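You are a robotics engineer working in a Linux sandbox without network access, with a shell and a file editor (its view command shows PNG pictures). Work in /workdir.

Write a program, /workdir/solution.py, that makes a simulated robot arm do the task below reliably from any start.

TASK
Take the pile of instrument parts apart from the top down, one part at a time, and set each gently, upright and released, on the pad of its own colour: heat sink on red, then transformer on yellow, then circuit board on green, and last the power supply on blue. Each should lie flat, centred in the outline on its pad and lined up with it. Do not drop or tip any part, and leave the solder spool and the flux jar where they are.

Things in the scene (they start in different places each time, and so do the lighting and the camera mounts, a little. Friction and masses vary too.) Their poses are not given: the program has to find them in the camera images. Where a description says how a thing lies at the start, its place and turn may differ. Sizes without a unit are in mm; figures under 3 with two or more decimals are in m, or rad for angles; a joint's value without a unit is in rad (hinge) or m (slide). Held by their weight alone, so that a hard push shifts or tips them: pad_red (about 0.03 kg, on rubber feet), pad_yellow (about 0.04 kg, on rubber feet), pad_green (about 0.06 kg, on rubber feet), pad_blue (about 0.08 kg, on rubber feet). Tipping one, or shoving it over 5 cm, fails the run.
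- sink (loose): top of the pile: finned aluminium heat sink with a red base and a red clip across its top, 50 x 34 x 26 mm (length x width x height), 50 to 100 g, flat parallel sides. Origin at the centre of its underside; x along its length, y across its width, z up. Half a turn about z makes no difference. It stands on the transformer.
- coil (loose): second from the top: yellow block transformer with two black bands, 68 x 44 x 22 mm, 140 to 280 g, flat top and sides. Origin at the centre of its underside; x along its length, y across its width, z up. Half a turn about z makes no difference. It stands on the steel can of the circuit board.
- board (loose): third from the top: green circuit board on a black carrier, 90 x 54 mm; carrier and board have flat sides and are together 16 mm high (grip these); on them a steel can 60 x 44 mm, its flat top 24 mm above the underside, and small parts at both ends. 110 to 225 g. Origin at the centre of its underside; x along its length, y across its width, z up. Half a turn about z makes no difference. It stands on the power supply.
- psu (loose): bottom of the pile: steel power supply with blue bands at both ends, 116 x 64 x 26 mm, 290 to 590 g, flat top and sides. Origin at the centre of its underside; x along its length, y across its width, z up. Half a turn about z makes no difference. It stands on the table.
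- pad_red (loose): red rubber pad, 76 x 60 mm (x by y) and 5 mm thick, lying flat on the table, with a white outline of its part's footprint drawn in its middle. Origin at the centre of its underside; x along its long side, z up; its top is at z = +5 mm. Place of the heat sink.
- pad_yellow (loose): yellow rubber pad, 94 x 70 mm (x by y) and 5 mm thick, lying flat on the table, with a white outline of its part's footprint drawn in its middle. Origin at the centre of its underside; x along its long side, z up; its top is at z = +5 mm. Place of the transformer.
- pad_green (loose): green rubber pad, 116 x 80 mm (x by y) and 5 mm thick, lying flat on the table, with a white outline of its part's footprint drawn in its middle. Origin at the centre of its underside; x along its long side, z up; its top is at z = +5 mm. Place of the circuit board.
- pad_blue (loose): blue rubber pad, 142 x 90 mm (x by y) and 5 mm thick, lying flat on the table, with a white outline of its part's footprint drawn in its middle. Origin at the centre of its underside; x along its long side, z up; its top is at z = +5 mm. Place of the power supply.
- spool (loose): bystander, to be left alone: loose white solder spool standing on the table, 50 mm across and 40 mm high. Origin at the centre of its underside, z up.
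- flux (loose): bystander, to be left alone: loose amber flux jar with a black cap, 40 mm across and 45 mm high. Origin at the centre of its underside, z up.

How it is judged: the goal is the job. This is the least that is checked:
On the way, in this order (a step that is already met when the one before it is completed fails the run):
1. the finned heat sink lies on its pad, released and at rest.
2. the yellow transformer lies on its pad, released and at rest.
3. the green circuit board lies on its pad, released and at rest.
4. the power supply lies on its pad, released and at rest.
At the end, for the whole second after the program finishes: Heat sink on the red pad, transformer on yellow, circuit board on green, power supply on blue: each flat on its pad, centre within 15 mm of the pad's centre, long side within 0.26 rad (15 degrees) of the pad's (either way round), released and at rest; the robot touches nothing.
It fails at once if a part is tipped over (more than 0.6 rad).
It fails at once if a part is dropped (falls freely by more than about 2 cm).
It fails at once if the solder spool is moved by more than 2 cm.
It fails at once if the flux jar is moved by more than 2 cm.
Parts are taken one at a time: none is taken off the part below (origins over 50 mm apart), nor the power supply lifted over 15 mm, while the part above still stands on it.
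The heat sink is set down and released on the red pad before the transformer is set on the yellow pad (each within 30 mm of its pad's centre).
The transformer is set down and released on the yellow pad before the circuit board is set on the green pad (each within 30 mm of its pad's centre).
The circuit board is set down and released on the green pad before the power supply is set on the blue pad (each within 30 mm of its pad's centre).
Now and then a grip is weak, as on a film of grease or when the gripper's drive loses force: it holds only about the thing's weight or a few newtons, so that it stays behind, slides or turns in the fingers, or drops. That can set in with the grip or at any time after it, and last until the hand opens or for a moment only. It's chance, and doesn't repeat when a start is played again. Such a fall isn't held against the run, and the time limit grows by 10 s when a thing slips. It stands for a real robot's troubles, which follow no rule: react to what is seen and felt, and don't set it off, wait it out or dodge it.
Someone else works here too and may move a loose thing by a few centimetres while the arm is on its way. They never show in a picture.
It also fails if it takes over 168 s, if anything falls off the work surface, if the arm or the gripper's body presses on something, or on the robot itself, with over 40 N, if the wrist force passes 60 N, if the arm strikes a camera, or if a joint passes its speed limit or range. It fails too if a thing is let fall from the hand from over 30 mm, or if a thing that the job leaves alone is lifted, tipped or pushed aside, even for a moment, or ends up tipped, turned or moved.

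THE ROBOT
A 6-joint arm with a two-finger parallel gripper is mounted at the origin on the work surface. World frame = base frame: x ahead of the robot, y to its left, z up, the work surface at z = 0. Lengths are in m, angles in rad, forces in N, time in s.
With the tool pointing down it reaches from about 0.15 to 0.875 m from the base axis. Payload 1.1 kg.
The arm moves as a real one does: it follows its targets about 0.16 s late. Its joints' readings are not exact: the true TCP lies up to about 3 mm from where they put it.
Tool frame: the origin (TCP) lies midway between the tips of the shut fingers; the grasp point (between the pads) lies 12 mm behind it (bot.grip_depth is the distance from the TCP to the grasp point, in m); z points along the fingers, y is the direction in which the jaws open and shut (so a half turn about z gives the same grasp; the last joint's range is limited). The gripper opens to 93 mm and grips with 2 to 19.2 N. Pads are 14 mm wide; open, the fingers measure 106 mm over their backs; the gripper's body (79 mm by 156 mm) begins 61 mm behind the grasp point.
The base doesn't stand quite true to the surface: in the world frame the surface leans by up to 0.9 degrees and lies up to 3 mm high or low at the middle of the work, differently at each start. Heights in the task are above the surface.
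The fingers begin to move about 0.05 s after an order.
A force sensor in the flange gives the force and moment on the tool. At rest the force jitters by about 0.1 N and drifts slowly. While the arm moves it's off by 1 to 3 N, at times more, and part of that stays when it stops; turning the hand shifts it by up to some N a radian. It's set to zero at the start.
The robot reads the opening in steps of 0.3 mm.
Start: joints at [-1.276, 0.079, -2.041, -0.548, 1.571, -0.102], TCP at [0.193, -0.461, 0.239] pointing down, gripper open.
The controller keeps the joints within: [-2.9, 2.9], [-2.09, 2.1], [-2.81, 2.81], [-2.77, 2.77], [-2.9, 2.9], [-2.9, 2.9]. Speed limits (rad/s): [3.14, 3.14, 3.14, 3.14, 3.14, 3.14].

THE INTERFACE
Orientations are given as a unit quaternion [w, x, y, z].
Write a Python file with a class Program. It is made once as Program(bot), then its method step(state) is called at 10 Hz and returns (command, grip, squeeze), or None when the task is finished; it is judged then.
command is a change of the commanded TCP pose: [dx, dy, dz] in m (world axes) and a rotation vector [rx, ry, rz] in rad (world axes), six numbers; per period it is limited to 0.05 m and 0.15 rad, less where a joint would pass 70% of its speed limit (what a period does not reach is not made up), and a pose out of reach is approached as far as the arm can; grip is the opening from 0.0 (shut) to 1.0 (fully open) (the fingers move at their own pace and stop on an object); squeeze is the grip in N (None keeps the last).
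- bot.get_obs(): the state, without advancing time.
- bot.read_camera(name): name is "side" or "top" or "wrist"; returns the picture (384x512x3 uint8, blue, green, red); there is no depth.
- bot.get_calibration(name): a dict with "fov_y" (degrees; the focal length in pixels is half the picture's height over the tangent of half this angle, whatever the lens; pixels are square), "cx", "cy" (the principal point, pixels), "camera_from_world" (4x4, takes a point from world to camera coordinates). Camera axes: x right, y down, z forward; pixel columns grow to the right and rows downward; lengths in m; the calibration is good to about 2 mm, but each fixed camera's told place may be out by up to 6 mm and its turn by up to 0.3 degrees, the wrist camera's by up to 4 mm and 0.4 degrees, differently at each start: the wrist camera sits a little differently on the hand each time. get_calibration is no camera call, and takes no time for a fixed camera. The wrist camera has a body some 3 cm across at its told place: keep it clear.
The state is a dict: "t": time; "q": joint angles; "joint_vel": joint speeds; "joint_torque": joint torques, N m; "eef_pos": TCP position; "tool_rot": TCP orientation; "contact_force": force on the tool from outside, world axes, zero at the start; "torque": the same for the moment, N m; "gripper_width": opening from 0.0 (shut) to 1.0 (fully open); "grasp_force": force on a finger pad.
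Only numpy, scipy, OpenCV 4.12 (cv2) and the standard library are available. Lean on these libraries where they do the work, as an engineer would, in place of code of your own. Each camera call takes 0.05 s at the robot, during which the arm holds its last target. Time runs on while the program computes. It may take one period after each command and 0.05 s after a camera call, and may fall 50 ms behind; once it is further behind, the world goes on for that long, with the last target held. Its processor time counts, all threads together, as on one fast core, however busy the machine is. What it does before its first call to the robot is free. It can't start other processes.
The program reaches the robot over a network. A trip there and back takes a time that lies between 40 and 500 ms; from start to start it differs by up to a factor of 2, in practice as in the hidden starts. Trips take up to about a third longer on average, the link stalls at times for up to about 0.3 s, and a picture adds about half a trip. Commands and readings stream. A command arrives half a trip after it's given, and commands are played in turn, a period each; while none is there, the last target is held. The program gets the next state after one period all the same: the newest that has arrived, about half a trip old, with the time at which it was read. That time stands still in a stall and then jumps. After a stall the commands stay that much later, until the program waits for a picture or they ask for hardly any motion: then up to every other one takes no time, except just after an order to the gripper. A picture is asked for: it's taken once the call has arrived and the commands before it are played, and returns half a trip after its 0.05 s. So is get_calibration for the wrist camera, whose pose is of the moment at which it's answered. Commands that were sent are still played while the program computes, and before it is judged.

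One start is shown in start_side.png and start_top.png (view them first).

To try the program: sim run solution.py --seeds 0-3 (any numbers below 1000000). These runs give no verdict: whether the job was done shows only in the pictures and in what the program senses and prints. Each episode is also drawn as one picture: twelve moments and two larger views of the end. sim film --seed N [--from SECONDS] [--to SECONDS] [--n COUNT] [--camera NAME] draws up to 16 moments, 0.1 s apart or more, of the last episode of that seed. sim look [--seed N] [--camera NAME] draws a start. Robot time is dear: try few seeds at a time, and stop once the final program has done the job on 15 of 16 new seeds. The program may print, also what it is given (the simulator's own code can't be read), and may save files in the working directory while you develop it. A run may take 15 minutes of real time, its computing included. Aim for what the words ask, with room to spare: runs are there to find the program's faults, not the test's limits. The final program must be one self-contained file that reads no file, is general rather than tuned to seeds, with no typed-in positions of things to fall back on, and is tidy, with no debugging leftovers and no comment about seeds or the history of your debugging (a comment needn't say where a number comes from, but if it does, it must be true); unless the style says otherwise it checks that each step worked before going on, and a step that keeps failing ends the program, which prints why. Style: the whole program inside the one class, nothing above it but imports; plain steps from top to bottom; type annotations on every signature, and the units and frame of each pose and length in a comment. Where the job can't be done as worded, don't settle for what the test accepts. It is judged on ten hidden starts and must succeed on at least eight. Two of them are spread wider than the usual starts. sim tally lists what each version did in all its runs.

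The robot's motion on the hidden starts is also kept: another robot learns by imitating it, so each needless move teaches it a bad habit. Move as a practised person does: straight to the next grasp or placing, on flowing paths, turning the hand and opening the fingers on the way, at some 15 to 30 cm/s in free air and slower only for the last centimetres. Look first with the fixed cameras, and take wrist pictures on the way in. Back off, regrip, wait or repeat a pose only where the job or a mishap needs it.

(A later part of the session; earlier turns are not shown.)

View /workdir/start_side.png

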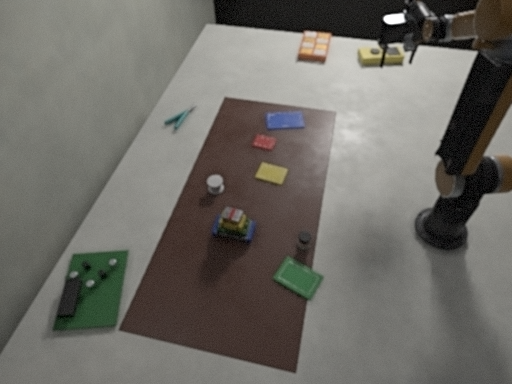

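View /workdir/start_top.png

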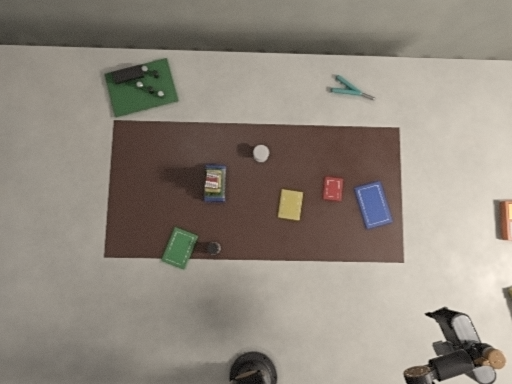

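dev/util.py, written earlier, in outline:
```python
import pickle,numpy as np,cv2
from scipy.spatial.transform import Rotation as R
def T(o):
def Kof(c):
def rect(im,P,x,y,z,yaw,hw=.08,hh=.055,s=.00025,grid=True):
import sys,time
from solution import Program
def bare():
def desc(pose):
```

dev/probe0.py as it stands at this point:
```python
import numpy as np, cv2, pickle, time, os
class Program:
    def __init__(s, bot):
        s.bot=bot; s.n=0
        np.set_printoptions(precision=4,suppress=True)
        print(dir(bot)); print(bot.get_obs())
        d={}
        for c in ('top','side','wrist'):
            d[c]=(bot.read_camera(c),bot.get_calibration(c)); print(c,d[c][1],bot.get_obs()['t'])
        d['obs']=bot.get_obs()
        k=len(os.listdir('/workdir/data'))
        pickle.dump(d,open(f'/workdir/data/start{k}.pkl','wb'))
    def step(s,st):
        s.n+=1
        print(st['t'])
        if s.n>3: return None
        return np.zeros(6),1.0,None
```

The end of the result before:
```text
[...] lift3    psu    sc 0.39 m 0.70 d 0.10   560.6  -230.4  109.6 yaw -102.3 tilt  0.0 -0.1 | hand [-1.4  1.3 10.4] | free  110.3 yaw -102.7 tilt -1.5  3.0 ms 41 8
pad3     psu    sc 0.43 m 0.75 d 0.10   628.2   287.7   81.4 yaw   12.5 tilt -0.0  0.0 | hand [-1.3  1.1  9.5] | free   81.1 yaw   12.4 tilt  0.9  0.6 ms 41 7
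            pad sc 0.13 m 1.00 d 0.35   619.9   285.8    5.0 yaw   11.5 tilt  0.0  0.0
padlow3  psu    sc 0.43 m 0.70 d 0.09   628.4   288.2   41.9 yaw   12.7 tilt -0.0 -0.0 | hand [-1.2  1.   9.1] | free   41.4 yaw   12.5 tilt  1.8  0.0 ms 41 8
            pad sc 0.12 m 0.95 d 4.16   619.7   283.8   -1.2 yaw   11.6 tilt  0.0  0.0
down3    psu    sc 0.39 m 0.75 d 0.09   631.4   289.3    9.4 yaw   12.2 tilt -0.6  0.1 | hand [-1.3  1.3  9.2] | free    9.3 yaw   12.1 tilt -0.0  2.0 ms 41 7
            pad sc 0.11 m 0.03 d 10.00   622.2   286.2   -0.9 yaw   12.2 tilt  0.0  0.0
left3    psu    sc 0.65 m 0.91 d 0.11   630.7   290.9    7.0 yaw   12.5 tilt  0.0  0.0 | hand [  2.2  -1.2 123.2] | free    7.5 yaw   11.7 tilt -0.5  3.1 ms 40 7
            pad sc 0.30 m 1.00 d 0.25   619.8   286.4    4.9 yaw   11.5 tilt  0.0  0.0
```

```bash
cd /workdir; cat > dev/an5.py <<'E'
from util import *
S=bare()
log,pics=pickle.load(open('data/probe2.pkl','rb'))
p=pics[0];X=np.linalg.inv(T(p['c']))@np.linalg.inv(p['cal']['camera_from_world']);lens=p['cal']
D={p['tag']:p for p in pics}
ims=[]
for tag in ('at0','grip0','padlow0','down0'):
    p=D[tag];tool=T(p['b']);v=S.hide_fingers(S.make_view(p['im'],lens,tool@X,tool),p['b']['gripper_width']*.093)
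    g=tool@S.shift((0,0,.008),(np.pi,0,0))
    c,sc=S.search(v,'sink',g,(.06,.06),np.radians(np.arange(-20,21,5)),.0015)
    f=S.refine(v,'sink',c,(.01,.01,.02,0,0,.1))
    ims.append(draw(S,v,'sink',f.pose,k=4)[700:1500,700:1200])
cv2.imwrite('m1.png',np.hstack(ims))
E
python3 dev/an5.py
```

View /workdir/m1.png

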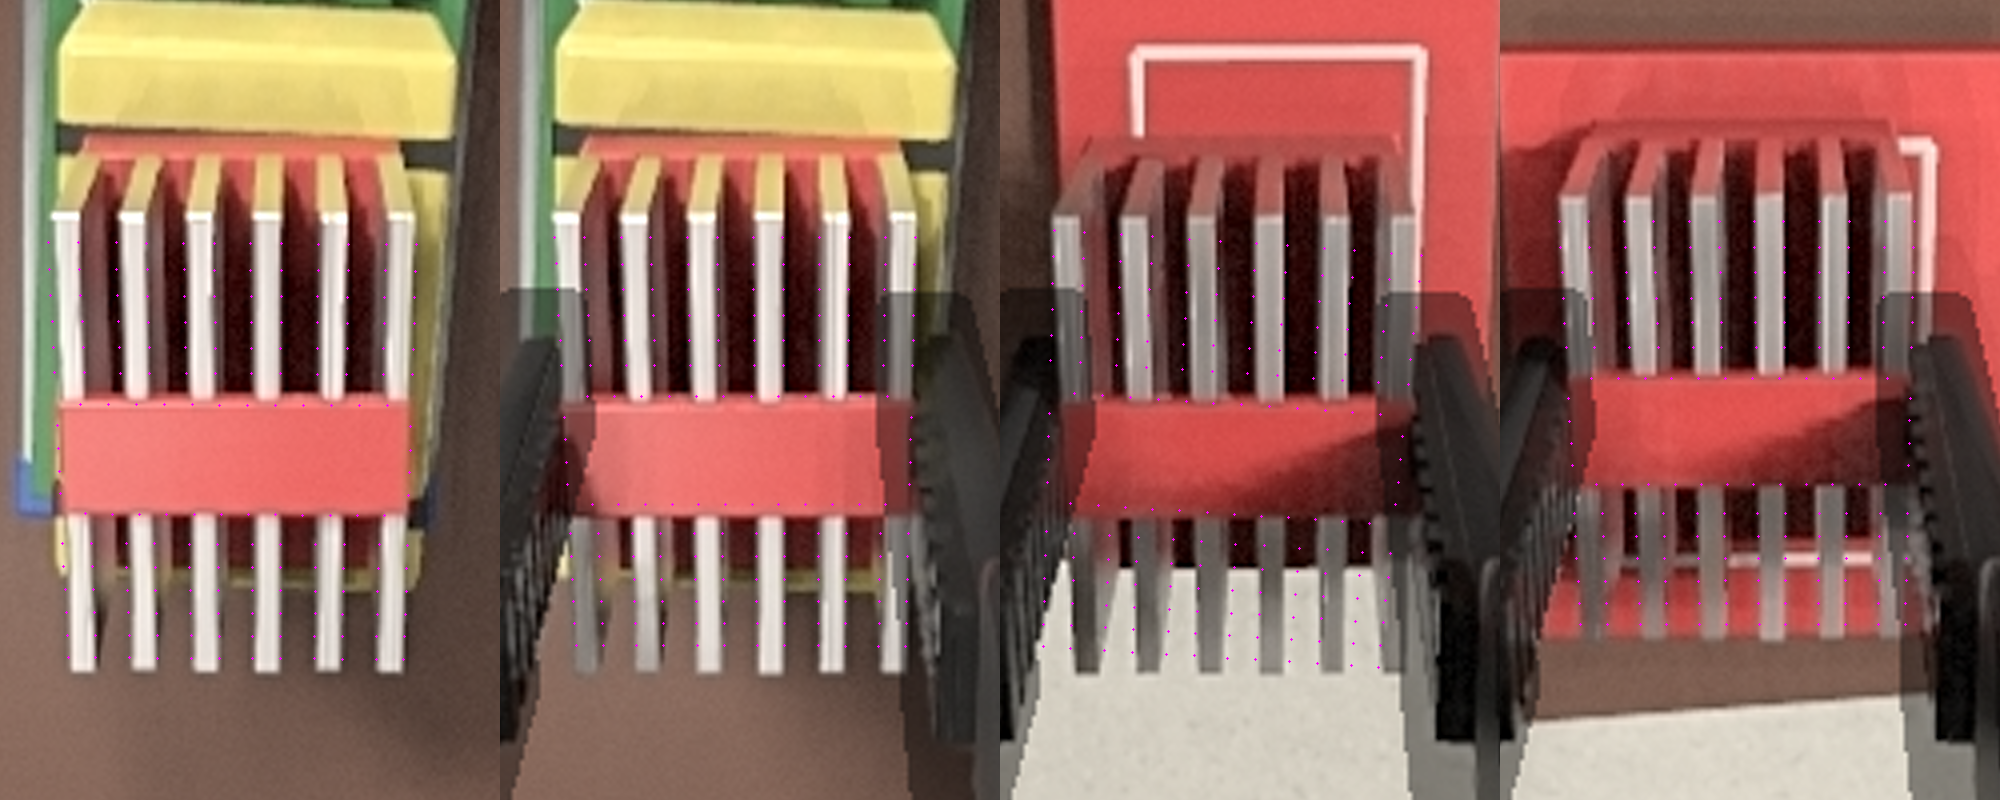

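```bash
cd /workdir; sed -i 's/print(dir(bot)); print(bot.get_obs())/pass/; s/print(c,d\[c\]\[1\],bot.get_obs()\[.t.\])/print(bot.get_obs()["t"],end=" ")/; s/print(st\[.t.\])/pass/; s/s.n>3/s.n>0/' dev/probe0.py; mkdir -p starts; mv data/start0.pkl starts/; sed -i 's#/workdir/data#/workdir/starts#g' dev/probe0.py; sim run dev/probe0.py --seeds 1-12 | grep -v -e peaks -e drawn -e printed; ls starts
cat > dev/an6.py <<'E'
from util import *
import glob
S=bare();ims=[]
for fn in sorted(glob.glob('starts/*.pkl')):
    d=pickle.load(open(fn,'rb'));im,c=d['wrist'];tool=T(d['obs']);cam=np.linalg.inv(c['camera_from_world']);X=np.linalg.inv(tool)@cam
    print(fn,X[:3,3]*1e3,R.from_matrix(X[:3,:3]).as_rotvec(degrees=True).round(1),round(c['fov_y'],1),round(c['cx']),round(c['cy']),d['obs']['eef_pos'])
    ims.append(cv2.resize(im,None,fx=.75,fy=.75))
cv2.imwrite('m1.png',np.vstack([np.hstack(ims[i*4:i*4+4]) for i in range(3)]))
E
python3 dev/an6.py
```

View /workdir/m1.png

```text
seed 1: ran (1.74 s)
    0.0917 0.225 0.4167 
seed 2: ran (1.87 s)
    0.2167 0.3583 0.55 
seed 3: ran (1.72 s)
    0.1 0.2333 0.4083 
seed 4: ran (1.87 s)
    0.1333 0.3 0.5417 
seed 5: ran (2.08 s)
    0.1167 0.4833 0.75 
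seed 6: ran (1.81 s)
    0.1167 0.275 0.475 
seed 7: ran (1.88 s)
    0.1333 0.3 0.55 
seed 8: ran (1.79 s)
    0.1167 0.2583 0.4667 
seed 9: ran (1.86 s)
    0.1167 0.275 0.525 
seed 10: ran (1.74 s)
    0.1083 0.225 0.4167 
seed 11: ran (1.93 s)
    0.1333 0.3083 0.575 
seed 12: ran (1.74 s)
    0.0917 0.2333 0.4167 
12 run
start0.pkl
start1.pkl
start10.pkl
start11.pkl
start12.pkl
start2.pkl
start3.pkl
start4.pkl
start5.pkl
start6.pkl
start7.pkl
start8.pkl
start9.pkl
starts/start0.pkl [  74.9711    7.205  -142.2583] [-12.9 -13.   89.3] 55.7 249 195 [ 0.1931 -0.4605  0.2379]
starts/start1.pkl [  74.9769    7.1926 -142.254 ] [-12.9 -13.   89.3] 55.7 249 195 [ 0.1931 -0.4605  0.2379]
starts/start10.pkl [  74.9651    7.2011 -142.2486] [-12.9 -13.   89.3] 55.7 249 195 [ 0.1931 -0.4605  0.2376]
starts/start11.pkl [  74.9745    7.202  -142.2622] [-12.9 -13.   89.3] 55.7 249 195 [ 0.1931 -0.4605  0.2379]
starts/start12.pkl [  74.9743    7.2068 -142.2366] [-12.9 -13.   89.3] 55.7 249 195 [ 0.1931 -0.4605  0.2379]
starts/start2.pkl [  74.9709    7.19   -142.2544] [-12.9 -13.   89.3] 55.7 249 195 [ 0.1931 -0.4605  0.2376]
starts/start3.pkl [  74.9789    7.2112 -142.2575] [-12.9 -13.   89.3] 55.7 249 195 [ 0.1931 -0.4605  0.2379]
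starts/start4.pkl [  74.9784    7.2229 -142.2519] [-12.9 -13.   89.3] 55.7 249 195 [ 0.1931 -0.4605  0.2376]
starts/start5.pkl [  74.9745    7.2149 -142.2408] [-12.9 -13.   89.3] 55.7 249 195 [ 0.1931 -0.4605  0.2379]
starts/start6.pkl [  74.9735    7.2043 -142.2659] [-12.9 -13.   89.3] 55.7 249 195 [ 0.1931 -0.4605  0.2379]
starts/start7.pkl [  74.9748    7.1933 -142.2632] [-12.9 -13.   89.3] 55.7 249 195 [ 0.1931 -0.4605  0.2379]
starts/start8.pkl [  74.9783    7.196  -142.268 ] [-12.9 -13.   89.3] 55.7 249 195 [ 0.1931 -0.4605  0.2379]
starts/start9.pkl [  74.9752    7.1929 -142.2663] [-12.9 -13.   89.3] 55.7 249 195 [ 0.1931 -0.4605  0.2379]
```

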